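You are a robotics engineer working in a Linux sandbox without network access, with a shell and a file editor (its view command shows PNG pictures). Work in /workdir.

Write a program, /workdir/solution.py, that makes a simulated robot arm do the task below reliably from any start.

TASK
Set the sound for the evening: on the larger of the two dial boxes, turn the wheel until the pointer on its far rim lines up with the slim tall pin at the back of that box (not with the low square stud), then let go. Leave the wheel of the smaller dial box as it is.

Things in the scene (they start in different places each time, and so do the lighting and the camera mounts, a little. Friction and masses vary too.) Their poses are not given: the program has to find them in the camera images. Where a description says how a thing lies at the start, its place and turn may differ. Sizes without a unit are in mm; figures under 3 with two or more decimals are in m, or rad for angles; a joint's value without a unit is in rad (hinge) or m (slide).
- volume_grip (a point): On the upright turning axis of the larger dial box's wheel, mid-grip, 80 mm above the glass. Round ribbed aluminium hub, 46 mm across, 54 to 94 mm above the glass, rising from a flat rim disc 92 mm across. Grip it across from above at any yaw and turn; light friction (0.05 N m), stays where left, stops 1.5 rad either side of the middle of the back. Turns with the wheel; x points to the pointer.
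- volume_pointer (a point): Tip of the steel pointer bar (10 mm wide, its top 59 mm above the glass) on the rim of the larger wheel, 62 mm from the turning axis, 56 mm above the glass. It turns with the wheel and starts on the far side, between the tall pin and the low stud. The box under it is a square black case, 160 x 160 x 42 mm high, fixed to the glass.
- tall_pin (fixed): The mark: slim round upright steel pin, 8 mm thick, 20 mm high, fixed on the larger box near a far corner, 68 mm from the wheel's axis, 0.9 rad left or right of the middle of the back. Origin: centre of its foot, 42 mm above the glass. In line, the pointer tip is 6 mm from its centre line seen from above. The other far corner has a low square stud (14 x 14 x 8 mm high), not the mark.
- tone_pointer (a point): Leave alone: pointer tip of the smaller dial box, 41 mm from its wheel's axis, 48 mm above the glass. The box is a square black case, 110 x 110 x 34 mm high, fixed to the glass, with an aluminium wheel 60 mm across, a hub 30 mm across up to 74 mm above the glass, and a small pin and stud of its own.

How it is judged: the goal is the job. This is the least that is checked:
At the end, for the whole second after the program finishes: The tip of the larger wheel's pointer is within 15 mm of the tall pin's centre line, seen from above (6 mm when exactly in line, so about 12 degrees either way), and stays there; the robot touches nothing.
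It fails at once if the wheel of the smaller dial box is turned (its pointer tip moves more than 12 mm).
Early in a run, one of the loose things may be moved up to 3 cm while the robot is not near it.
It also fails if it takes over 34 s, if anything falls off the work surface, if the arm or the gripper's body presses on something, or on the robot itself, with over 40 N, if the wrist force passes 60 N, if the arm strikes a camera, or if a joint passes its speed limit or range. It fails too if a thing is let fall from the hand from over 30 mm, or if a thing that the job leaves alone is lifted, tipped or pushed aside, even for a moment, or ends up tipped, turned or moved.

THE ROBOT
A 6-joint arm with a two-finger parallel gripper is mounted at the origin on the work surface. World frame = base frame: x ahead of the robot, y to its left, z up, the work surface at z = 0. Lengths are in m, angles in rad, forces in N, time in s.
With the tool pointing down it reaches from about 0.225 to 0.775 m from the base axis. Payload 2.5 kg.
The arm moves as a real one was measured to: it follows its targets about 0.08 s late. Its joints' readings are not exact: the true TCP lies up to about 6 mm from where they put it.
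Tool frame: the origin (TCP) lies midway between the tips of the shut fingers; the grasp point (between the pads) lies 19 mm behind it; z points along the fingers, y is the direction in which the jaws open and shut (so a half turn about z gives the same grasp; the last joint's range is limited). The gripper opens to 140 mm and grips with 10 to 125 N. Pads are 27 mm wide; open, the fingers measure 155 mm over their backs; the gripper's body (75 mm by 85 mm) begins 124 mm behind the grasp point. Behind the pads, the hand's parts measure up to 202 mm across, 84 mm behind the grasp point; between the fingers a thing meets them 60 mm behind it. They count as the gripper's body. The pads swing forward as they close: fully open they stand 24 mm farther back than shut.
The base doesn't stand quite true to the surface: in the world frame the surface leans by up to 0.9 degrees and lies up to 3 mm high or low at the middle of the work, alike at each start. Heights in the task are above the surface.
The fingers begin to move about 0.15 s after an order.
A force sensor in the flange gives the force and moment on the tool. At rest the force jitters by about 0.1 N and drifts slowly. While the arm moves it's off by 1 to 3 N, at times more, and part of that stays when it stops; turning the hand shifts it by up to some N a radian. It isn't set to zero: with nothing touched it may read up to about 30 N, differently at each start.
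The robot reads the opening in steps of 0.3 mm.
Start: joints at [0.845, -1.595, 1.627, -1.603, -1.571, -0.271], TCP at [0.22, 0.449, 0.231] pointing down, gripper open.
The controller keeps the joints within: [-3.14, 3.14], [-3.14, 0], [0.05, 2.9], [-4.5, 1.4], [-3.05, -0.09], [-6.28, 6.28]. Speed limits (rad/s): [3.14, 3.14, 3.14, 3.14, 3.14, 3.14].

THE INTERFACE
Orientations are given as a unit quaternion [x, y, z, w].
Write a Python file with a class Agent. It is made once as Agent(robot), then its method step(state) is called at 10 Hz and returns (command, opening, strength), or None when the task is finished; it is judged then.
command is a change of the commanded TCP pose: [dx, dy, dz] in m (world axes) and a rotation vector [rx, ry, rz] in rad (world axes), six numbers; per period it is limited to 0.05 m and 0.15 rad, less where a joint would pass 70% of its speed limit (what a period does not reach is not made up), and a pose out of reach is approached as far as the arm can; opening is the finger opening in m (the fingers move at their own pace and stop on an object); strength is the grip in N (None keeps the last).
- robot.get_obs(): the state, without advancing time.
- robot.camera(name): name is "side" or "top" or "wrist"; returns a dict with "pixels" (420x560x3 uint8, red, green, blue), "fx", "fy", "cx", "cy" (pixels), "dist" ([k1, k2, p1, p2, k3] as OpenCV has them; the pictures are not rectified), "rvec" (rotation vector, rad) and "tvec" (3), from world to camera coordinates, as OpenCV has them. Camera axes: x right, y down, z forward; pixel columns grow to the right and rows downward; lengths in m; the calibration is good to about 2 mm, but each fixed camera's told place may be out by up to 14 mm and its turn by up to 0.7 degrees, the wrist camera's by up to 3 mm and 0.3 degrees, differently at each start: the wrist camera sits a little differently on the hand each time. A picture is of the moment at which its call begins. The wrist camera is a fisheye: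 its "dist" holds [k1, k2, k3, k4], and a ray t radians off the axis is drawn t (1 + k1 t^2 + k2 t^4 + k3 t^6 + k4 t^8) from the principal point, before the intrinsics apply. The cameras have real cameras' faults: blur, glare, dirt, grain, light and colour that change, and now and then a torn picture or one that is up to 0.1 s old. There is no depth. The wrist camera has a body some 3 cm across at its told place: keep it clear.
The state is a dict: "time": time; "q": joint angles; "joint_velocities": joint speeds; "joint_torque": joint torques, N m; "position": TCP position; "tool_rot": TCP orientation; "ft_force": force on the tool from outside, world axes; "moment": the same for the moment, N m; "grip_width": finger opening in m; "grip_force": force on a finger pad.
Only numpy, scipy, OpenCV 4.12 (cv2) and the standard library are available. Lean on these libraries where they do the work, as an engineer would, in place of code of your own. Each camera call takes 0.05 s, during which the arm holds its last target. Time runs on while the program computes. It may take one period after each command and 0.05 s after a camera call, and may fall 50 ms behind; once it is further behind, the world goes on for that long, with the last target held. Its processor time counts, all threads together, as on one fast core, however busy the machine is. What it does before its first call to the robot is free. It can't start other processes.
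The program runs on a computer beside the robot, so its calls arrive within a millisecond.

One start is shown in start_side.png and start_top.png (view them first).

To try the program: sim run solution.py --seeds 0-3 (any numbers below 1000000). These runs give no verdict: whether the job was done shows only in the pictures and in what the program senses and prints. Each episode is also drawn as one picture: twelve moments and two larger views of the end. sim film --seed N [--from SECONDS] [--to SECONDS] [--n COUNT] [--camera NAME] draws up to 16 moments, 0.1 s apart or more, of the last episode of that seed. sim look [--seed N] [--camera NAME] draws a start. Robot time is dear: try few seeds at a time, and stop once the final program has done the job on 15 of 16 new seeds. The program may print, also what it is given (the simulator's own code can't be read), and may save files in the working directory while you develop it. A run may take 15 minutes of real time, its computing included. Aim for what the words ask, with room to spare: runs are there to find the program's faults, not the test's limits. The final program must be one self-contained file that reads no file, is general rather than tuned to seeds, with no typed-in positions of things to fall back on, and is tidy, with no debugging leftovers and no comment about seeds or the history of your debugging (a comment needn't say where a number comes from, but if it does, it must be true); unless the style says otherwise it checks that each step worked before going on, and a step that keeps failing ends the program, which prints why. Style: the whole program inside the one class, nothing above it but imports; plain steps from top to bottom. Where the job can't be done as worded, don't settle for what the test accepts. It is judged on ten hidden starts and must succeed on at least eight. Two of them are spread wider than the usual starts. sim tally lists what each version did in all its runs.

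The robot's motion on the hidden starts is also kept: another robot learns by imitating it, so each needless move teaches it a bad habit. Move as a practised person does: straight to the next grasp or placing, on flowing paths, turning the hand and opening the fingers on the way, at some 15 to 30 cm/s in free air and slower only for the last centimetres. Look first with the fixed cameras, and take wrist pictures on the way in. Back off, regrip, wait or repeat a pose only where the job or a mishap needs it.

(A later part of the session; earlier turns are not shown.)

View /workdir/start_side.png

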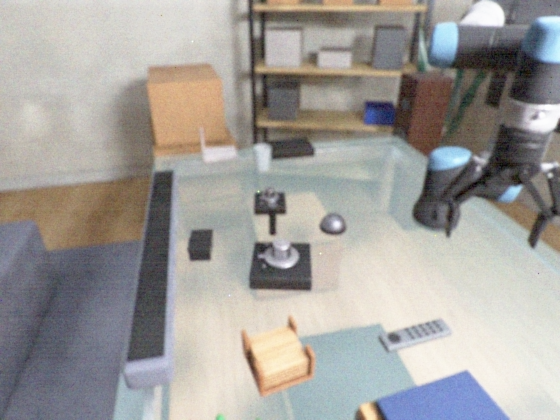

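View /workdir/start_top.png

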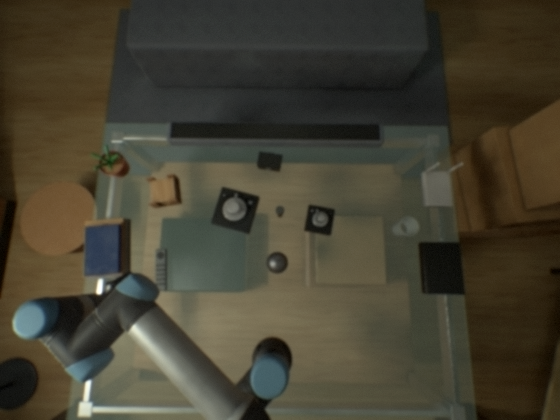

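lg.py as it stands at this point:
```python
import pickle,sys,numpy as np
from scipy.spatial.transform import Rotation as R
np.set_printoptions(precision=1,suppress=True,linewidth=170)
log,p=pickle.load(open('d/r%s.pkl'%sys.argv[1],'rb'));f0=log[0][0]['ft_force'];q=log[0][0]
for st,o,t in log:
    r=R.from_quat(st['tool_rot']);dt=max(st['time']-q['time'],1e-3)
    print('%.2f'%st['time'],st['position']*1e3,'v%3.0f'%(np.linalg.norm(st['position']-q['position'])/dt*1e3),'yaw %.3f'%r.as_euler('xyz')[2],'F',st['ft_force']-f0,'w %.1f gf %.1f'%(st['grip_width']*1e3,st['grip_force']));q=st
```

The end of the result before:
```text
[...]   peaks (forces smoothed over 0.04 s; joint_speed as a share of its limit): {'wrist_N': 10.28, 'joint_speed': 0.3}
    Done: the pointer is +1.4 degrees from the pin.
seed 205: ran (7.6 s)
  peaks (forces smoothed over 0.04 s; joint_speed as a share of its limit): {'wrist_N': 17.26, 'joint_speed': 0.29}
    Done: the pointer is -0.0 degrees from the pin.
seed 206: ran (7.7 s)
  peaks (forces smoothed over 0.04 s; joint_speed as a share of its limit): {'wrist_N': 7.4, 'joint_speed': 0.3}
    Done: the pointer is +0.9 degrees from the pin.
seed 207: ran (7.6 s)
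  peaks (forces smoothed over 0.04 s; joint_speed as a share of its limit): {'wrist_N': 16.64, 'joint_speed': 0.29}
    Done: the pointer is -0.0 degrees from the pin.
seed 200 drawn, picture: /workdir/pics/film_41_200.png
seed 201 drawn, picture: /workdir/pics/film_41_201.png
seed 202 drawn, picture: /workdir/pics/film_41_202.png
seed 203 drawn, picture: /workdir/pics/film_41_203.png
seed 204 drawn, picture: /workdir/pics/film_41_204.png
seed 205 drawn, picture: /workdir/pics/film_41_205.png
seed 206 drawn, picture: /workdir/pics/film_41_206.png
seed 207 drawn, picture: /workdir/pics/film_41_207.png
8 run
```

```bash
cd /workdir; sim run solution.py --seeds 208-215 | grep -v "printed\|drawn"; python3 - <<'E'
import cv2,glob,numpy as np
fs=[glob.glob('pics/film_*_%d.png'%s)[0] for s in range(200,216)]
I=[cv2.imread(f) for f in fs]
W=[i[745:1045,120:480] for i in I]
cv2.imwrite('E.png',np.vstack([np.hstack(W[i:i+4]) for i in range(0,16,4)]))
W=[np.hstack([i[20:200,90:240],i[470:650,990:1140]]) for i in I]
cv2.imwrite('E2.png',cv2.resize(np.vstack([np.hstack(W[i:i+4]) for i in range(0,16,4)]),None,fx=1.6,fy=1.6))
E
sim tally; cat solution.py
```

View /workdir/E.png

View /workdir/E2.png

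```text
seed 208: ran (7.6 s)
  peaks (forces smoothed over 0.04 s; joint_speed as a share of its limit): {'wrist_N': 9.23, 'joint_speed': 0.31}
    Done: the pointer is -0.3 degrees from the pin.
seed 209: ran (9.0 s)
  peaks (forces smoothed over 0.04 s; joint_speed as a share of its limit): {'wrist_N': 8.25, 'joint_speed': 0.31}
    Done: the pointer is +1.1 degrees from the pin.
seed 210: ran (8.4 s)
  peaks (forces smoothed over 0.04 s; joint_speed as a share of its limit): {'wrist_N': 23.3, 'joint_speed': 0.29}
    Done: the pointer is -0.3 degrees from the pin.
seed 211: ran (22.8 s)
  peaks (forces smoothed over 0.04 s; joint_speed as a share of its limit): {'wrist_N': 16.35, 'joint_speed': 0.31}
    Stopped: the hub could not be gripped and turned to the pin
seed 212: ran (8.7 s)
  peaks (forces smoothed over 0.04 s; joint_speed as a share of its limit): {'wrist_N': 13.35, 'joint_speed': 0.3}
    Done: the pointer is +0.9 degrees from the pin.
seed 213: ran (8.2 s)
  peaks (forces smoothed over 0.04 s; joint_speed as a share of its limit): {'wrist_N': 7.45, 'joint_speed': 0.31}
    Done: the pointer is +0.9 degrees from the pin.
seed 214: ran (7.5 s)
  peaks (forces smoothed over 0.04 s; joint_speed as a share of its limit): {'wrist_N': 19.08, 'joint_speed': 0.3}
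    Done: the pointer is -0.6 degrees from the pin.
seed 215: ran (7.55 s)
  peaks (forces smoothed over 0.04 s; joint_speed as a share of its limit): {'wrist_N': 6.78, 'joint_speed': 0.31}
    Done: the pointer is -0.0 degrees from the pin.
8 run
version 1, probe.py: 2 runs, on seeds 0-1; peak wrist force 0 N, highest fall 0 mm, largest shift of a thing to be left alone 0 mm
version 2, probe.py: 12 runs, on seeds 0-11; peak wrist force 0 N, highest fall 0 mm, largest shift of a thing to be left alone 0 mm
version 3, probe2.py: 6 runs, on seeds 0-5; peak wrist force 3 N, highest fall 0 mm, largest shift of a thing to be left alone 0 mm
version 4, dbg.py: 3 runs, on seeds 0-2; peak wrist force 13 N, highest fall 0 mm, largest shift of a thing to be left alone 0 mm
version 5, stress.py: 2 runs, on seeds 4-5; peak wrist force 20 N, highest fall 0 mm, largest shift of a thing to be left alone 0 mm
version 6, dbg.py: 8 runs, on seeds 100-107; peak wrist force 31 N, highest fall 0 mm, largest shift of a thing to be left alone 0 mm
version 7, solution.py as it stands: 16 runs, on seeds 200-215; peak wrist force 23 N, highest fall 0 mm, largest shift of a thing to be left alone 0 mm
import cv2
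import numpy as np
from scipy.interpolate import BPoly
from scipy.ndimage import gaussian_filter1d
from scipy.optimize import least_squares
from scipy.spatial.transform import Rotation


class Agent:
    """Turns the wheel of the larger dial box until its pointer faces the tall pin.

    A box pose is [x, y, z, yaw]: the foot of the wheel's axis on the glass and
    the direction of the middle of the back. Pin and pointer angles are counted
    from that direction, anticlockwise seen from above.
    """

    # The larger dial box (m, rad)
    BOX_HALF, BOX_TOP = 0.080, 0.042
    RIM_RADIUS, RIM_TOP = 0.046, 0.054
    HUB_WIDTH = 0.046
    POINTER_TOP = 0.059
    MARK_RADIUS, MARK_ANGLE = 0.068, 0.9
    PIN_HALF, PIN_TOP = 0.004, 0.062
    STUD_HALF, STUD_TOP = 0.007, 0.050

    # The hand (s, m, rad, N)
    PERIOD = 0.1
    SPEED, ACCELERATION = 0.26, 0.6
    TURN_SPEED = 1.0
    GRIP_HEIGHT, CLEAR_HEIGHT = 0.067, 0.14
    OPEN, STRENGTH = 0.080, 11.0
    ALIGNED = 0.05
    TRIES = 3

    def __init__(self, robot):
        cv2.setNumThreads(1)
        self.robot = robot
        self.steps = self.job()

    def step(self, state):
        self.state = state
        try:
            return next(self.steps, None)
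        except RuntimeError as reason:
            print("Stopped:", reason)
            return None

    # ------------------------------------------------------------- the job

    def job(self):
        """Find the box, reach, grip, turn, let go, and check the result."""
        self.target = np.array(self.state["position"])
        self.attitude = Rotation.from_quat(self.state["tool_rot"])
        self.opening = self.state["grip_width"]

        yield from self.find_box()
        yield from self.reach_hub()
        for attempt in range(self.TRIES):
            if attempt:
                yield from self.lower()
            if (yield from self.grip_hub()):
                yield from self.turn_wheel()
            yield from self.let_go()
            if not (yield from self.see_pointer()):
                raise RuntimeError("the wrist camera does not show the pointer")
            miss = self.pointer - self.pin
            if abs(miss) < 2 * self.ALIGNED:
                print(f"Done: the pointer is {np.degrees(miss):+.1f} degrees from the pin.")
                return
        raise RuntimeError("the hub could not be gripped and turned to the pin")

    def find_box(self):
        """Get a rough pose of the box from the top camera, searching all the arm can reach."""
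        for _ in range(2 * self.TRIES):
            self.box, score = self.match_box(self.picture("top"), (0.1, 0.92), (-0.7, 0.7), 0, 1.0)
            if score > 0.58:
                return
            yield self.command()
        raise RuntimeError("the top camera does not show the larger dial box")

    def reach_hub(self):
        """Sweep over the table and down round the hub, steering by wrist pictures.

        The hand turns on the way so that its camera looks down on the back of the box.
        """
        start, start_yaw, planned = self.target, self.attitude.as_euler("xyz")[2], self.box
        end = self.box[:3] + [0, 0, self.GRIP_HEIGHT]
        above = np.r_[end[:2], start[2]]
        path, to_go = self.timed_path([start, above, above, (above + end) / 2, end])

        self.opening = self.OPEN
        sightings, shift = [], np.zeros(4)
        most_shift = np.array([0.007, 0.007, 0.004, 0.12])
        picture_at = [0.20, 0.13, 0.085]
        for point, left in zip(path, to_go):
            if picture_at and left < picture_at[0]:
                picture_at.pop(0)
                self.sight(sightings)
            near_hub = left < 0.055
            if near_hub:
                yield from self.confirm(sightings)
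                yield from self.check_way_down()
            else:
                self.free_force = np.array(self.state["ft_force"])
            share = self.ease((to_go[0] - left) / (to_go[0] - 0.07))
            yaw = start_yaw + share * (planned[3] - start_yaw)
            # Corrections blend in on the move, but must be complete before passing the hub's top.
            while True:
                shift += np.clip(0.6 * (self.box - planned - shift), -most_shift, most_shift)
                attitude = Rotation.from_euler("xz", [np.pi, yaw + shift[3]])
                yield self.command(point + shift[:3], attitude)
                if not near_hub or np.all(abs(self.box - planned - shift) < most_shift / 2):
                    break

    def grip_hub(self):
        """Close gently, giving way so that the hub ends up centred; true if it is held."""
        for index in range(20):
            self.opening = max(self.HUB_WIDTH + 0.008 - 0.004 * index, self.HUB_WIDTH - 0.016)
            if index <= 2:  # The fingers start late, so nothing is touched yet.
                self.free_force = np.array(self.state["ft_force"])
            width = self.state["grip_width"]
            yield self.command(self.target + self.give_way())
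            still = abs(self.state["grip_width"] - width) < 0.0005
            if still and self.state["grip_force"] > 0.5 * self.STRENGTH:
                if abs(width - self.HUB_WIDTH) < 0.004:
                    return True
        return False

    def turn_wheel(self):
        """Turn the pointer to the pin, and trim if the wrist camera shows a miss."""
        for _ in range(self.TRIES):
            start, angle = self.attitude, self.pin - self.pointer
            count = max(3, int(np.ceil(1.5 * abs(angle) / (self.TURN_SPEED * self.PERIOD))))
            for share in self.ease(np.arange(1, count + 2) / count):
                attitude = Rotation.from_euler("z", share * angle) * start
                yield self.command(self.target + self.give_way(), attitude)
            seen = yield from self.see_pointer()
            if not seen or abs(self.pointer - self.pin) < self.ALIGNED:
                return

    def let_go(self):
        """Open the fingers, then lift them clear of the hub."""
        self.opening = self.OPEN
        for _ in range(15):
            yield self.command()
            if self.state["grip_width"] > self.HUB_WIDTH + 0.006:
                yield from self.rise()
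                return
        raise RuntimeError("the fingers did not open")

    def rise(self):
        """Lift the fingers straight up, clear of the hub."""
        path, _ = self.timed_path([self.target, np.r_[self.target[:2], self.CLEAR_HEIGHT]])
        for point in path:
            yield self.command(point)

    def lower(self):
        """Go back down round the hub for another try."""
        self.free_force = np.array(self.state["ft_force"])
        path, _ = self.timed_path([self.target, self.box[:3] + [0, 0, self.GRIP_HEIGHT]])
        for point in path:
            yield from self.check_way_down()
            yield self.command(point)

    def check_way_down(self):
        """Back off and stop if something pushes the descending hand up."""
        if self.state["ft_force"][2] - self.free_force[2] > 18:
            yield from self.rise()
            raise RuntimeError("the fingers met something on the way down")

    # -------------------------------------------------------------- motion

    def command(self, target=None, attitude=None):
        """The order that takes the commanded pose to the given one (default: hold)."""
        target = self.target if target is None else target
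        attitude = self.attitude if attitude is None else attitude
        move = self.limited(target - self.target, 0.04)
        turn = self.limited((attitude * self.attitude.inv()).as_rotvec(), 0.14)
        self.target = self.target + move
        self.attitude = Rotation.from_rotvec(turn) * self.attitude
        return np.r_[move, turn], self.opening, self.STRENGTH

    def timed_path(self, controls):
        """One point a period along a Bezier curve, and the length left at each."""
        points = BPoly(np.array(controls)[:, None], [0, 1])(np.linspace(0, 1, 200))
        along = np.r_[0, np.cumsum(np.linalg.norm(np.diff(points, axis=0), axis=1))]
        stops, done, speed = [], 0.0, 0.0
        while done < along[-1]:
            braking = np.sqrt(0.5 * self.ACCELERATION * (along[-1] - done))
            speed = min(self.SPEED, speed + self.ACCELERATION * self.PERIOD, braking)
            done = min(done + speed * self.PERIOD, along[-1])
            stops.append(done)
        path = np.column_stack([np.interp(stops, along, axis) for axis in points.T])
        return path, along[-1] - np.array(stops)

    def give_way(self):
        """A small step along the force that the hub puts on the hand."""
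        force = self.state["ft_force"] - self.free_force
        excess = force - self.limited(force, 4.0)
        return self.limited(0.00005 * excess, 0.001)

    @staticmethod
    def limited(vector, length):
        return vector * min(1.0, length / max(np.linalg.norm(vector), 1e-9))

    @staticmethod
    def ease(share):
        share = np.clip(share, 0, 1)
        return share * share * (3 - 2 * share)

    # -------------------------------------------------------------- seeing

    def sight(self, sightings):
        """Add a wrist reading; adopt the mean of the newest pair that agree."""
        reading = self.read_dial(self.picture("wrist"))
        if reading is None:
            return
        sightings.append(reading)
        agreed = self.agreeing(sightings)
        if len(agreed) or len(sightings) == 1:
            mean = np.mean(agreed, axis=0) if len(agreed) else reading
            self.box, self.pin, self.pointer = mean[:4], mean[4], mean[5]

    @staticmethod
    def agreeing(sightings):
        """The newest pair of readings that agree, or none."""
        recent = np.array(sightings[-4:])
        for reading in recent[::-1]:
            close = np.all(abs(recent - reading) < [0.003, 0.003, 0.006, 0.05, 0.1, 0.06], axis=1)
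            if close.sum() > 1:
                return recent[close][-2:]
        return []

    def confirm(self, sightings):
        """Wait above the hub, looking again, only while no two readings agree."""
        for _ in range(4 * self.TRIES):
            if len(self.agreeing(sightings)):
                return
            yield self.command()
            self.sight(sightings)
        raise RuntimeError("the wrist camera gives no steady reading of the dial")

    def see_pointer(self):
        """Update the pointer's angle, true if seen; a miss counts only if seen twice."""
        earlier = []
        for _ in range(2 * self.TRIES):
            view = self.picture("wrist")
            box = self.fit_box(view, self.box)
            pointer = None if box is None else self.find_pointer(view, box)
            if pointer is not None:
                repeated = any(abs(pointer - angle) < 0.02 for angle in earlier)
                if repeated or abs(pointer - self.pin) < self.ALIGNED:
                    self.box, self.pointer = box, pointer
                    return True
                earlier.append(pointer)
            yield self.command()
        return False

    def read_dial(self, view):
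        """[x, y, z, yaw, pin angle, pointer angle] from one picture, or None."""
        x, y, _, yaw = self.box
        rough, score = self.match_box(view, (x - 0.16, x + 0.16), (y - 0.16, y + 0.16), yaw, 0.2)
        box = self.fit_box(view, rough) if score > 0.45 else None
        if box is None:
            return None
        options = [(box + [0, 0, 0, quarter * np.pi / 2], side * self.MARK_ANGLE)
                   for quarter in (-1, 0, 1) for side in (-1, 1)]
        scores = np.array([self.marks_score(view, *option) for option in options])
        box, pin = options[scores.argmax()]
        second, best = np.sort(scores)[-2:]
        pointer = self.find_pointer(view, box)
        if best < 0.5 or best - second < 0.1 or pointer is None:
            return None
        return np.r_[box, pin, pointer]

    def match_box(self, view, x_range, y_range, mid_yaw, yaw_range):
        """Search a map of the plane of the box's top for the black square and its wheel."""
        cell, reach = 0.004, 25
        xs, ys = np.arange(*x_range, cell), np.arange(*y_range, cell)
        plane = self.sample(view, np.zeros(4), *np.meshgrid(xs, ys), self.BOX_TOP)
        plane = np.log(plane + 10)
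        x, y = np.meshgrid(*[np.arange(-reach, reach + 1) * cell] * 2)
        best_score, best_box = -1.0, None
        for yaw in mid_yaw + np.arange(-yaw_range, yaw_range + 0.01, 0.1):
            u, v = x * np.cos(yaw) + y * np.sin(yaw), y * np.cos(yaw) - x * np.sin(yaw)
            to_mark = np.hypot(u - self.MARK_RADIUS * np.cos(self.MARK_ANGLE),
                               abs(v) - self.MARK_RADIUS * np.sin(self.MARK_ANGLE))
            bright = ((np.maximum(abs(u), abs(v)) > self.BOX_HALF)
                      | (np.hypot(u, v) < self.RIM_RADIUS) | (to_mark < self.STUD_HALF))
            template = cv2.GaussianBlur(bright.astype(np.float32), (0, 0), 1)
            scores = cv2.matchTemplate(plane, template, cv2.TM_CCOEFF_NORMED)
            _, score, _, (column, row) = cv2.minMaxLoc(scores)
            if score > best_score:
                best_score = score
                best_box = np.array([xs[column + reach], ys[row + reach], 0, yaw])
        return best_box, best_score

    def fit_box(self, view, box):
        """Refine a box pose on the edges of the case and of the rim disc, or None."""
        # Outline points in the box frame, with normals that run from black to bright.
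        angles = np.linspace(-np.pi, np.pi, 48, endpoint=False)
        radial = np.column_stack([np.cos(angles), np.sin(angles), 0 * angles])
        points, normals = [radial * self.RIM_RADIUS + [0, 0, self.RIM_TOP]], [-radial]
        eye = Rotation.from_rotvec(view["rvec"]).inv().apply(-view["tvec"])
        eye = Rotation.from_euler("z", -box[3]).apply(eye - box[:3])
        for normal in radial[::12]:
            height = self.BOX_TOP if eye @ normal < self.BOX_HALF else 0.0
            edge = np.outer(np.linspace(-0.065, 0.065, 16), np.cross([0, 0, 1], normal))
            points.append(edge + normal * self.BOX_HALF + [0, 0, height])
            normals.append(np.tile(normal, (len(edge), 1)))
        points, normals = np.vstack(points), np.vstack(normals)

        for search in (0.010, 0.004):
            offsets = np.arange(-search, search + 1e-6, 0.0005)
            lines = points[:, None] + offsets[:, None] * normals[:, None]
            profiles = self.sample(view, box, *np.moveaxis(lines, -1, 0))
            slopes = gaussian_filter1d(profiles, 2, axis=1, order=1, mode="nearest")
            peaks, strength = slopes.argmax(axis=1), slopes.max(axis=1)
            found = ((strength > max(0.3 * np.median(strength), 0.5))
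                     & (peaks > 0) & (peaks < len(offsets) - 1))
            if found.sum() < 50:
                return None
            seen = self.project(view, box, lines[found, peaks[found]])
            across = self.project(view, box, lines[found, peaks[found] + 1]) - seen
            across /= np.linalg.norm(across, axis=1, keepdims=True)

            def misfit(guess):
                # The fifth unknown is how far blur spreads bright into black, in pixels.
                drawn = self.project(view, guess[:4], points[found])
                return np.sum((drawn - seen) * across, axis=1) - guess[4]

            fit = least_squares(misfit, np.r_[box, 0], loss="cauchy", f_scale=0.7, max_nfev=12,
                                x_scale=[0.001, 0.001, 0.003, 0.01, 1])
            box = fit.x[:4]
        return box if np.sum(abs(fit.fun) < 1.2) >= 55 else None

    def marks_score(self, view, box, pin):
        """How well a round pin at this angle and a square stud opposite match the picture.

        Blur hides their shapes, so it also counts that the broader stud sends back more light.
        """
        u, v = np.meshgrid(*[np.arange(-12, 13) * 0.001] * 2)
        marks = ((pin, self.PIN_TOP, np.hypot(u, v) <= self.PIN_HALF),
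                 (-pin, self.STUD_TOP, np.maximum(abs(u), abs(v)) < self.STUD_HALF))
        likeness, light = [], []
        for angle, height, shape in marks:
            patch = self.sample(view, box, u + self.MARK_RADIUS * np.cos(angle),
                                v + self.MARK_RADIUS * np.sin(angle), height)
            template = cv2.GaussianBlur(shape.astype(np.float32), (0, 0), 1.2)[2:-2, 2:-2]
            likeness.append(cv2.matchTemplate(patch, template, cv2.TM_CCOEFF_NORMED).max())
            excess = patch[np.hypot(u, v) < 0.011] - np.percentile(patch, 20)
            light.append(np.maximum(excess, 0).sum() + 1)
        return np.mean(likeness) + 0.1 * np.clip(np.log(light[1] / light[0]), -1.2, 1.2)

    def find_pointer(self, view, box):
        """The angle of the bright bar that sticks out beyond the rim, or None."""
        angles, radii = np.arange(-1.8, 1.8, 0.005), np.linspace(0.050, 0.057, 8)[:, None]
        ring = self.sample(view, box, radii * np.cos(angles), radii * np.sin(angles),
                           self.POINTER_TOP).mean(axis=0)
        bar = (abs(np.arange(-40, 41)) <= 19).astype(np.float32)
        bar = gaussian_filter1d(bar, 4)
        response = np.correlate(ring, bar - bar.mean(), "valid")
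        peak = response.argmax()
        likeness = np.corrcoef(ring[peak:peak + len(bar)], bar)[0, 1]
        return angles[peak + len(bar) // 2] if likeness > 0.7 else None

    def picture(self, name):
        """A camera's view, with a grey copy cleaned of specks."""
        view = dict(self.robot.camera(name), fisheye=name == "wrist")
        grey = cv2.cvtColor(view["pixels"], cv2.COLOR_RGB2GRAY)
        view["grey"] = cv2.medianBlur(grey, 3).astype(np.float32)
        return view

    def sample(self, view, box, x, y, z):
        """Brightness at a grid of points given in the box frame."""
        points = np.stack(np.broadcast_arrays(x, y, z), axis=-1)
        pixels = self.project(view, box, points.reshape(-1, 3))
        pixels = pixels.reshape(*points.shape[:2], 2).astype(np.float32)
        return cv2.remap(view["grey"], pixels, None, cv2.INTER_LINEAR,
                         borderMode=cv2.BORDER_REPLICATE)

    @staticmethod
    def project(view, box, points):
        """Pixels of points given in the box frame."""
        world = Rotation.from_euler("z", box[3]).apply(points) + box[:3]
        matrix = np.array([[view["fx"], 0, view["cx"]], [0, view["fy"], view["cy"]], [0, 0, 1]])
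        project = cv2.fisheye.projectPoints if view["fisheye"] else cv2.projectPoints
        pixels, _ = project(world[:, None], view["rvec"], view["tvec"], matrix, view["dist"][:5])
        return pixels[:, 0]
```

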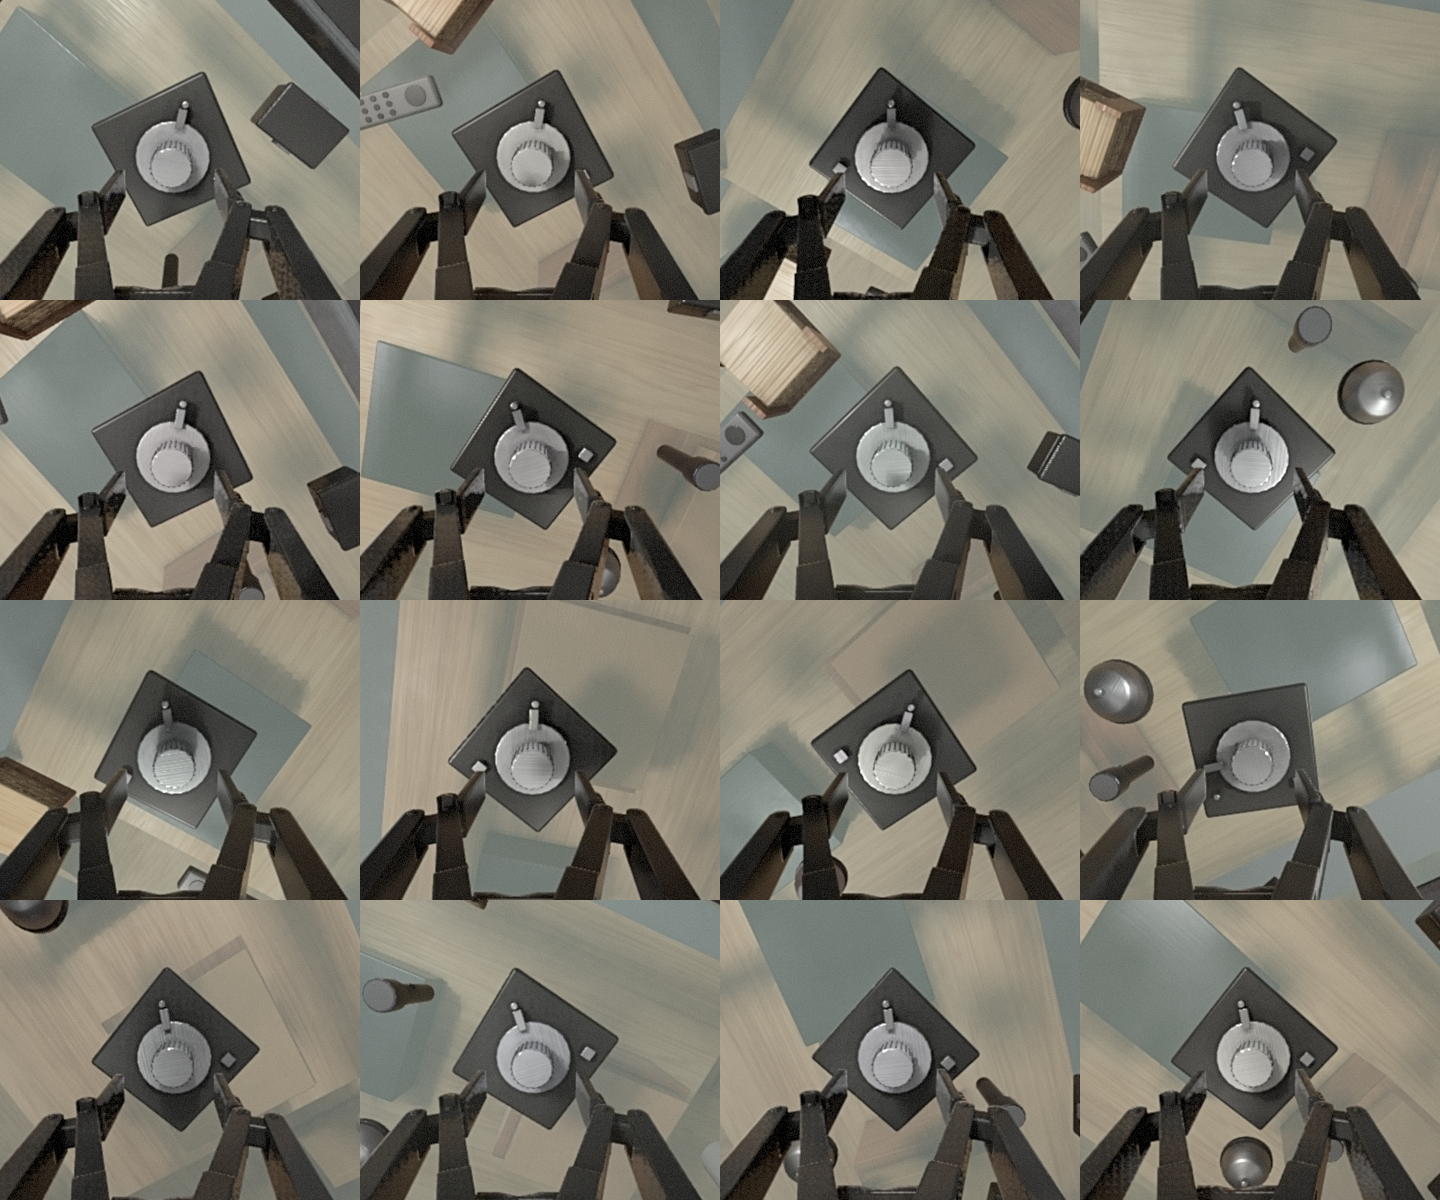

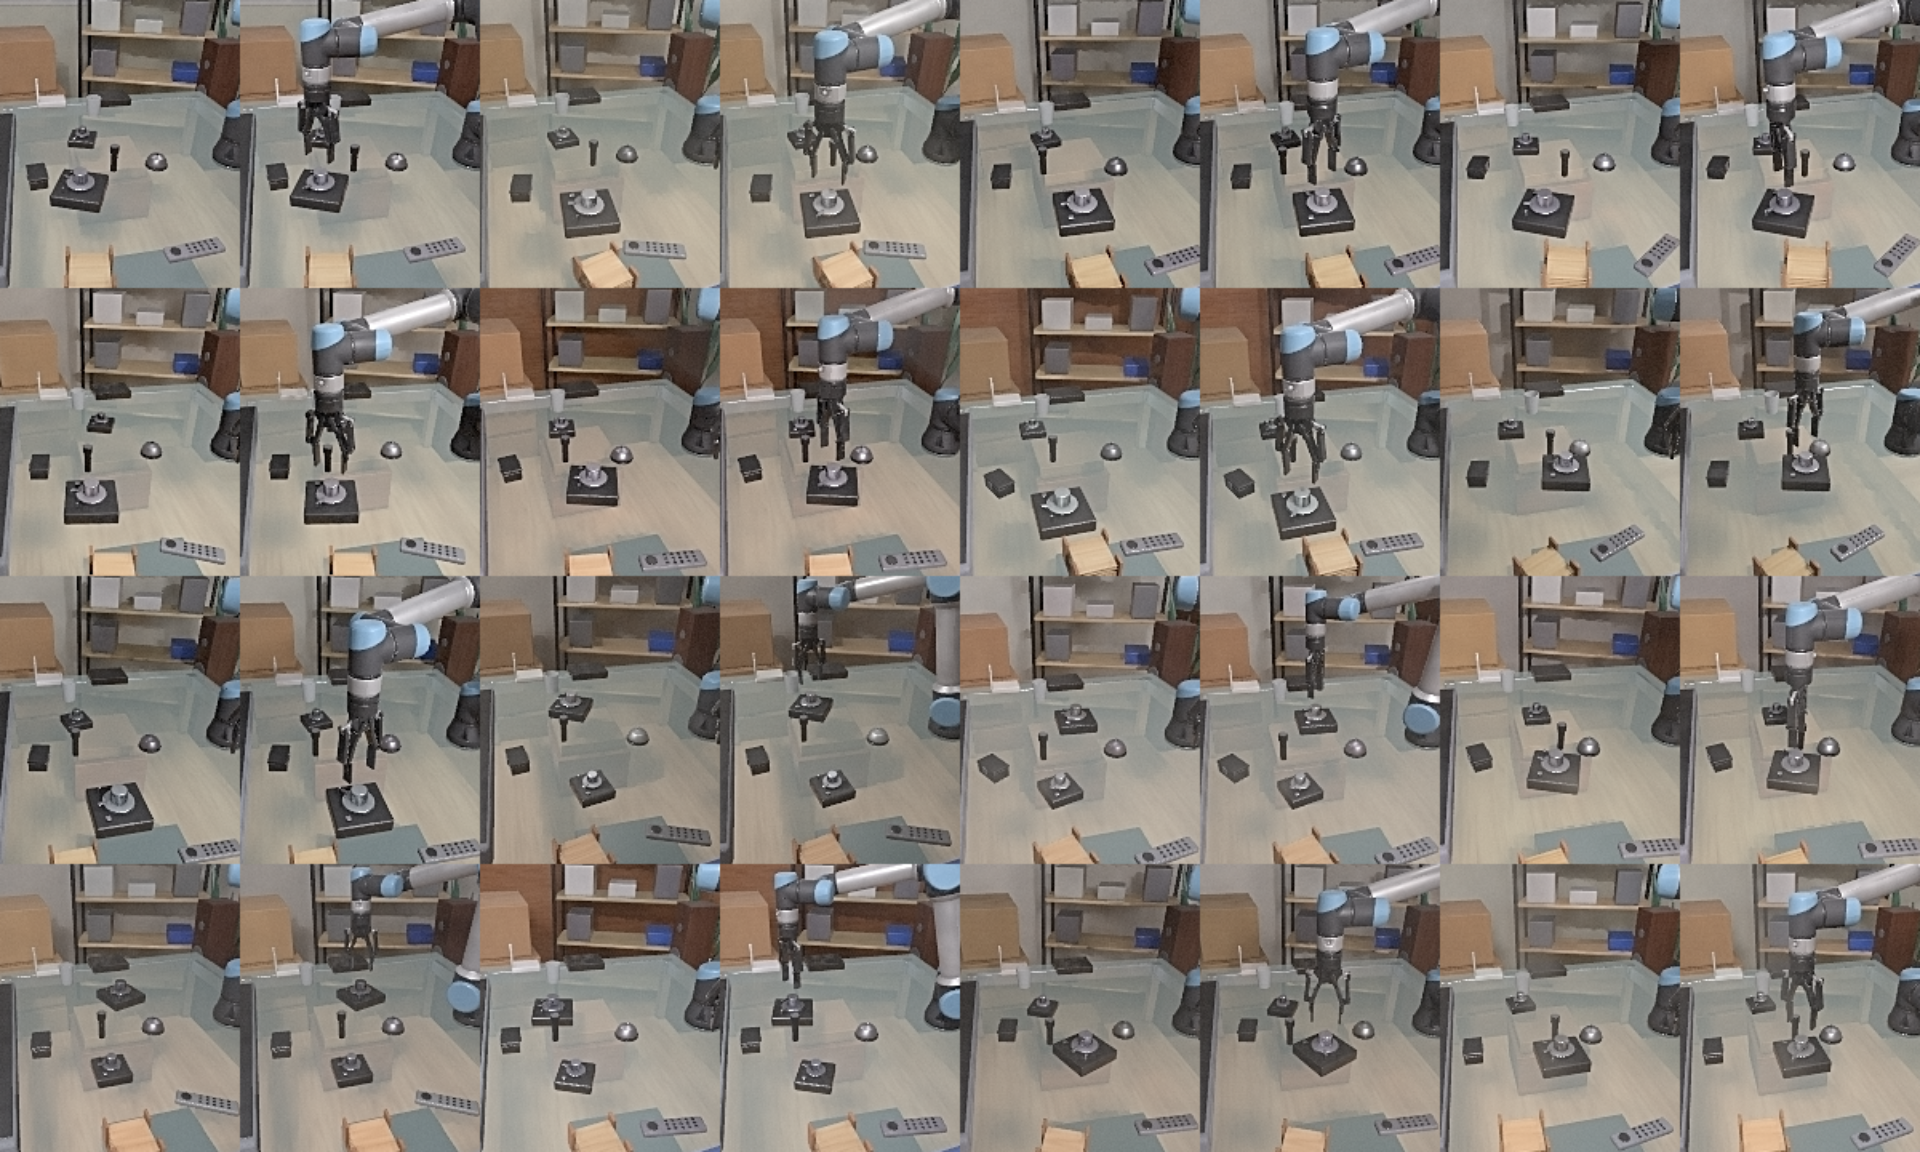

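```bash
cd /workdir; cat solution.py dbg_tail.py > dbg.py; sim run dbg.py --seeds 211 | tee o1.txt; n=$(grep ' id ' o1.txt | awk '{print $2}'); python3 lg.py $n | sed -n 25,100p; python3 - $n <<'E'
import pickle,sys,cv2,numpy as np
log,p=pickle.load(open('d/r%s.pkl'%sys.argv[1],'rb'))
T=[x[2]['pixels'][...,::-1] for x in p[:12]];print([round(x[0],2) for x in p])
while len(T)<12:T.append(T[0]*0)
cv2.imwrite('E.png',np.vstack([np.hstack(T[i:i+4]) for i in (0,4,8)]))
E
```

View /workdir/E.png

```text
seed 211: ran (22.8 s)
  peaks (forces smoothed over 0.04 s; joint_speed as a share of its limit): {'wrist_N': 16.35, 'joint_speed': 0.31}
  printed:
    read 1.45 [ 0.5267  0.1667 -0.0029 -0.3486 -0.9    -0.235 ]
    read 1.8 [ 0.5261  0.1662 -0.0023 -0.3444 -0.9    -0.235 ]
    read 2.05 [ 0.526   0.1653 -0.0019 -0.3365 -0.9    -0.235 ]
    err 4.95 True 1.88
    err 8.15 True 0.705
    err 9.55 True -0.115
    err 10.85 True -0.59
    err 13.65 True 0.635
    err 14.8 True -0.025
    err 16.2 True -0.59
    err 19.0 True 0.595
    err 20.05 True -0.025
    err 21.45 True -0.58
    Stopped: the hub could not be gripped and turned to the pin
    id 7937
seed 211 drawn, picture: /workdir/pics/film_50_211.png
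1 run
2.60 [526.  165.8 101.5] v120 yaw -0.341 F [-1.9 -0.7  1. ] w 80.1 gf 0.0
2.70 [526.  165.7  91.1] v104 yaw -0.341 F [-0.8 -0.7  1.8] w 80.1 gf 0.0
2.80 [526.  165.7  82.2] v 88 yaw -0.341 F [-1.  -1.2  1.5] w 80.1 gf 0.0
2.90 [526.  165.7  75.1] v 72 yaw -0.341 F [-0.8 -1.3  0.1] w 80.1 gf 0.0
3.00 [526.  165.7  69.6] v 55 yaw -0.341 F [-0.8 -1.4  0.9] w 80.1 gf 0.0
3.10 [526.  165.7  66.2] v 34 yaw -0.341 F [-0.4 -0.7 -0.2] w 80.1 gf 0.0
3.20 [526.  165.7  64.9] v 12 yaw -0.340 F [-0.6 -0.5  0.7] w 80.1 gf 0.0
3.30 [526.  165.7  64.9] v  1 yaw -0.341 F [-0.4 -0.9  0.6] w 70.1 gf 0.0
3.40 [526.1 165.7  64.9] v  0 yaw -0.340 F [-0.5 -0.9  0.4] w 50.3 gf 0.0
3.50 [526.  165.2  65. ] v  6 yaw -0.341 F [-5.3 -7.3  6.2] w 46.4 gf 3.6
3.60 [525.9 164.9  65.1] v  3 yaw -0.341 F [-4.6 -6.9  4.9] w 45.6 gf 10.9
3.70 [525.8 164.9  65.1] v  1 yaw -0.341 F [-2.8 -5.9  2.2] w 45.6 gf 10.8
3.80 [525.8 164.8  65.2] v  1 yaw -0.347 F [-2.  -4.7  0.8] w 45.6 gf 10.9
3.90 [525.8 164.8  65.2] v  1 yaw -0.375 F [-0.7 -5.3  1.9] w 45.6 gf 11.0
4.00 [525.7 164.6  65.1] v  1 yaw -0.431 F [-2.9 -6.3  1.6] w 45.6 gf 11.2
4.10 [525.6 164.5  65.1] v  2 yaw -0.509 F [-2.7 -7.7  2.2] w 45.6 gf 11.6
4.20 [525.5 164.3  65.1] v  2 yaw -0.600 F [-4.8 -7.6  2.8] w 45.6 gf 12.0
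4.30 [525.4 164.1  65.2] v  2 yaw -0.698 F [-5.  -8.1  1.8] w 45.6 gf 12.4
4.40 [525.2 163.9  65.2] v  3 yaw -0.793 F [-5.7 -9.   3.4] w 45.6 gf 12.7
4.50 [525.  163.7  65.2] v  3 yaw -0.879 F [-5.7 -8.8  0.1] w 45.6 gf 12.9
4.60 [524.8 163.5  65.2] v  3 yaw -0.947 F [-5.4 -8.5  0.3] w 45.6 gf 13.0
4.70 [524.7 163.4  65.2] v  2 yaw -0.989 F [-5.5 -7.1  0.4] w 45.6 gf 13.0
4.80 [524.7 163.4  65.2] v  1 yaw -1.004 F [-4.7 -5.8 -0.3] w 45.6 gf 12.8
4.95 [524.7 163.3  65.2] v  0 yaw -1.006 F [-4.1 -4.8 -1.4] w 45.6 gf 12.7
5.10 [524.7 163.3  65.2] v  0 yaw -1.008 F [-3.9 -4.8 -1.3] w 45.6 gf 12.7
5.20 [524.6 163.3  65.2] v  1 yaw -1.018 F [-4.7 -5.3 -0.6] w 45.6 gf 12.7
5.30 [524.6 163.3  65.2] v  1 yaw -1.040 F [-5.  -4.4 -0.6] w 45.6 gf 12.8
5.40 [524.5 163.2  65.1] v  1 yaw -1.073 F [-4.1 -4.6 -0.1] w 45.6 gf 12.9
5.50 [524.4 163.2  65.2] v  1 yaw -1.117 F [-5.3 -5.1  1.1] w 45.6 gf 13.1
5.60 [524.2 163.1  65.1] v  2 yaw -1.170 F [-4.6 -3.5  1.5] w 45.6 gf 13.3
5.70 [524.1 163.   65.1] v  1 yaw -1.231 F [-5.4 -5.4  1. ] w 45.6 gf 13.5
5.80 [524.  163.   65.1] v  2 yaw -1.301 F [-8.1 -4.3  0.6] w 45.6 gf 13.8
5.90 [523.8 162.9  65.1] v  2 yaw -1.376 F [-8.1 -4.9  2.1] w 45.6 gf 14.0
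6.00 [523.5 162.8  65.1] v  2 yaw -1.458 F [-8.4 -3.7  1.9] w 45.6 gf 14.0
6.10 [523.2 162.8  65.1] v  3 yaw -1.545 F [-8.7 -3.4  1.8] w 45.6 gf 14.1
6.20 [523.  162.7  65.1] v  3 yaw -1.635 F [-9.1 -6.8 -1.3] w 45.6 gf 13.9
6.30 [522.5 162.4  64.9] v  6 yaw -1.728 F [-9.3 -4.8  1.6] w 45.6 gf 14.4
6.40 [522.2 162.3  64.9] v  4 yaw -1.824 F [-10.7  -5.2   2.1] w 45.6 gf 14.3
6.50 [521.8 162.3  64.9] v  3 yaw -1.920 F [-10.6  -2.9   1.3] w 45.6 gf 14.2
6.60 [521.4 162.3  64.9] v  4 yaw -2.017 F [-9.7 -2.   0.9] w 45.6 gf 14.0
6.70 [521.1 162.4  64.9] v  3 yaw -2.114 F [-9.9 -1.4  1.2] w 45.6 gf 13.8
6.80 [520.7 162.4  64.9] v  4 yaw -2.208 F [-11.5   0.1   0.6] w 45.6 gf 13.6
6.90 [520.3 162.6  64.8] v  4 yaw -2.300 F [-11.2   0.3   1.3] w 45.6 gf 13.3
7.00 [519.9 162.7  64.8] v  4 yaw -2.389 F [-11.7   0.5   0.7] w 45.6 gf 13.0
7.10 [519.5 162.9  64.8] v  4 yaw -2.473 F [-11.2   2.8   1.6] w 45.6 gf 12.7
7.20 [519.2 163.1  64.8] v  4 yaw -2.552 F [-11.6   4.3   1.3] w 45.6 gf 12.4
7.30 [518.8 163.3  64.9] v  4 yaw -2.625 F [-10.6   4.4   1. ] w 45.6 gf 12.0
7.40 [518.6 163.5  64.9] v  4 yaw -2.690 F [-10.1   4.1  -0.8] w 45.6 gf 11.6
7.50 [518.3 163.7  64.9] v  3 yaw -2.748 F [-10.5   3.6  -0.5] w 45.6 gf 11.4
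7.60 [518.1 163.9  65. ] v  3 yaw -2.796 F [-8.6  5.7 -0.2] w 45.6 gf 11.2
7.70 [517.8 164.1  64.9] v  3 yaw -2.835 F [-8.5  4.7  0.6] w 45.6 gf 11.0
7.80 [517.7 164.2  65. ] v  2 yaw -2.862 F [-7.9  4.4  0.4] w 45.6 gf 10.9
7.90 [517.6 164.3  65. ] v  2 yaw -2.878 F [-5.8  3.6 -0.9] w 45.6 gf 11.0
8.00 [517.5 164.4  65. ] v  1 yaw -2.884 F [-4.8  3.4 -1.1] w 45.3 gf 11.0
8.15 [517.5 164.4  65. ] v  0 yaw -2.885 F [-4.1  3.2 -1. ] w 45.3 gf 11.1
8.30 [517.4 164.4  65. ] v  0 yaw -2.890 F [-5.7  3.6 -0.3] w 45.3 gf 11.2
8.40 [517.5 164.5  65. ] v  1 yaw -2.915 F [-4.9  4.7 -0.2] w 45.3 gf 11.2
8.50 [517.3 164.7  65. ] v  3 yaw -2.965 F [-5.9  5.  -0.3] w 45.3 gf 11.2
8.60 [517.2 165.   65. ] v  3 yaw -3.035 F [-6.4  7.   1.3] w 45.3 gf 11.2
8.70 [516.9 165.5  65. ] v  5 yaw -3.120 F [-6.9  7.6  0.4] w 45.3 gf 11.2
8.80 [516.5 166.   65. ] v  6 yaw 3.070 F [-9.5 11.1  1.8] w 45.3 gf 11.3
8.90 [516.1 166.6  64.9] v  8 yaw 2.976 F [-8.9 12.2  1.8] w 45.3 gf 11.3
9.00 [515.7 167.3  64.9] v  8 yaw 2.887 F [-9.1 14.3  1.2] w 45.3 gf 11.3
9.10 [515.4 168.1  64.9] v  8 yaw 2.808 F [-7.9 14.7 -1.1] w 45.3 gf 11.3
9.20 [515.2 168.7  65. ] v  7 yaw 2.747 F [-5.9 15.9  0.1] w 45.3 gf 11.4
9.30 [515.1 169.2  65. ] v  5 yaw 2.710 F [-5.1 13.2 -0.9] w 45.3 gf 11.4
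9.40 [515.  169.4  65. ] v  3 yaw 2.696 F [-4.3 11.1 -0.8] w 45.3 gf 11.3
9.55 [515.  169.5  65. ] v  1 yaw 2.694 F [-4.   9.4 -0.6] w 45.3 gf 11.4
9.70 [515.  169.5  65. ] v  0 yaw 2.694 F [-3.8  9.3 -0.7] w 45.3 gf 11.4
9.80 [515.4 168.6  65.2] v 10 yaw 2.693 F [-0.4  1.3 -0.1] w 55.3 gf 0.0
9.90 [515.5 168.2  67. ] v 19 yaw 2.693 F [-0.6  0.5 -0. ] w 78.7 gf 0.0
10.00 [515.5 168.1  74.4] v 74 yaw 2.693 F [-1.6  0.6  0. ] w 80.1 gf 0.0
10.10 [515.7 168.2  86.5] v120 yaw 2.693 F [-0.5  2.1 -0.7] w 80.1 gf 0.0
10.20 [515.8 168.2  99. ] v126 yaw 2.693 F [-0.3  1.7  1.6] w 80.1 gf 0.0
10.30 [515.8 168.2 110.1] v111 yaw 2.693 F [-1.8  0.8  0.8] w 80.1 gf 0.0
10.40 [515.8 168.2 119.6] v 95 yaw 2.693 F [-1.7  1.1  0.9] w 80.1 gf 0.0
[0.0, 1.45, 1.8, 2.05, 4.8, 4.95, 8.0, 8.15, 9.4, 9.55, 10.7, 10.85, 13.5, 13.65, 14.8, 16.05, 16.2, 18.85, 19.0, 20.05, 21.3, 21.45]
```

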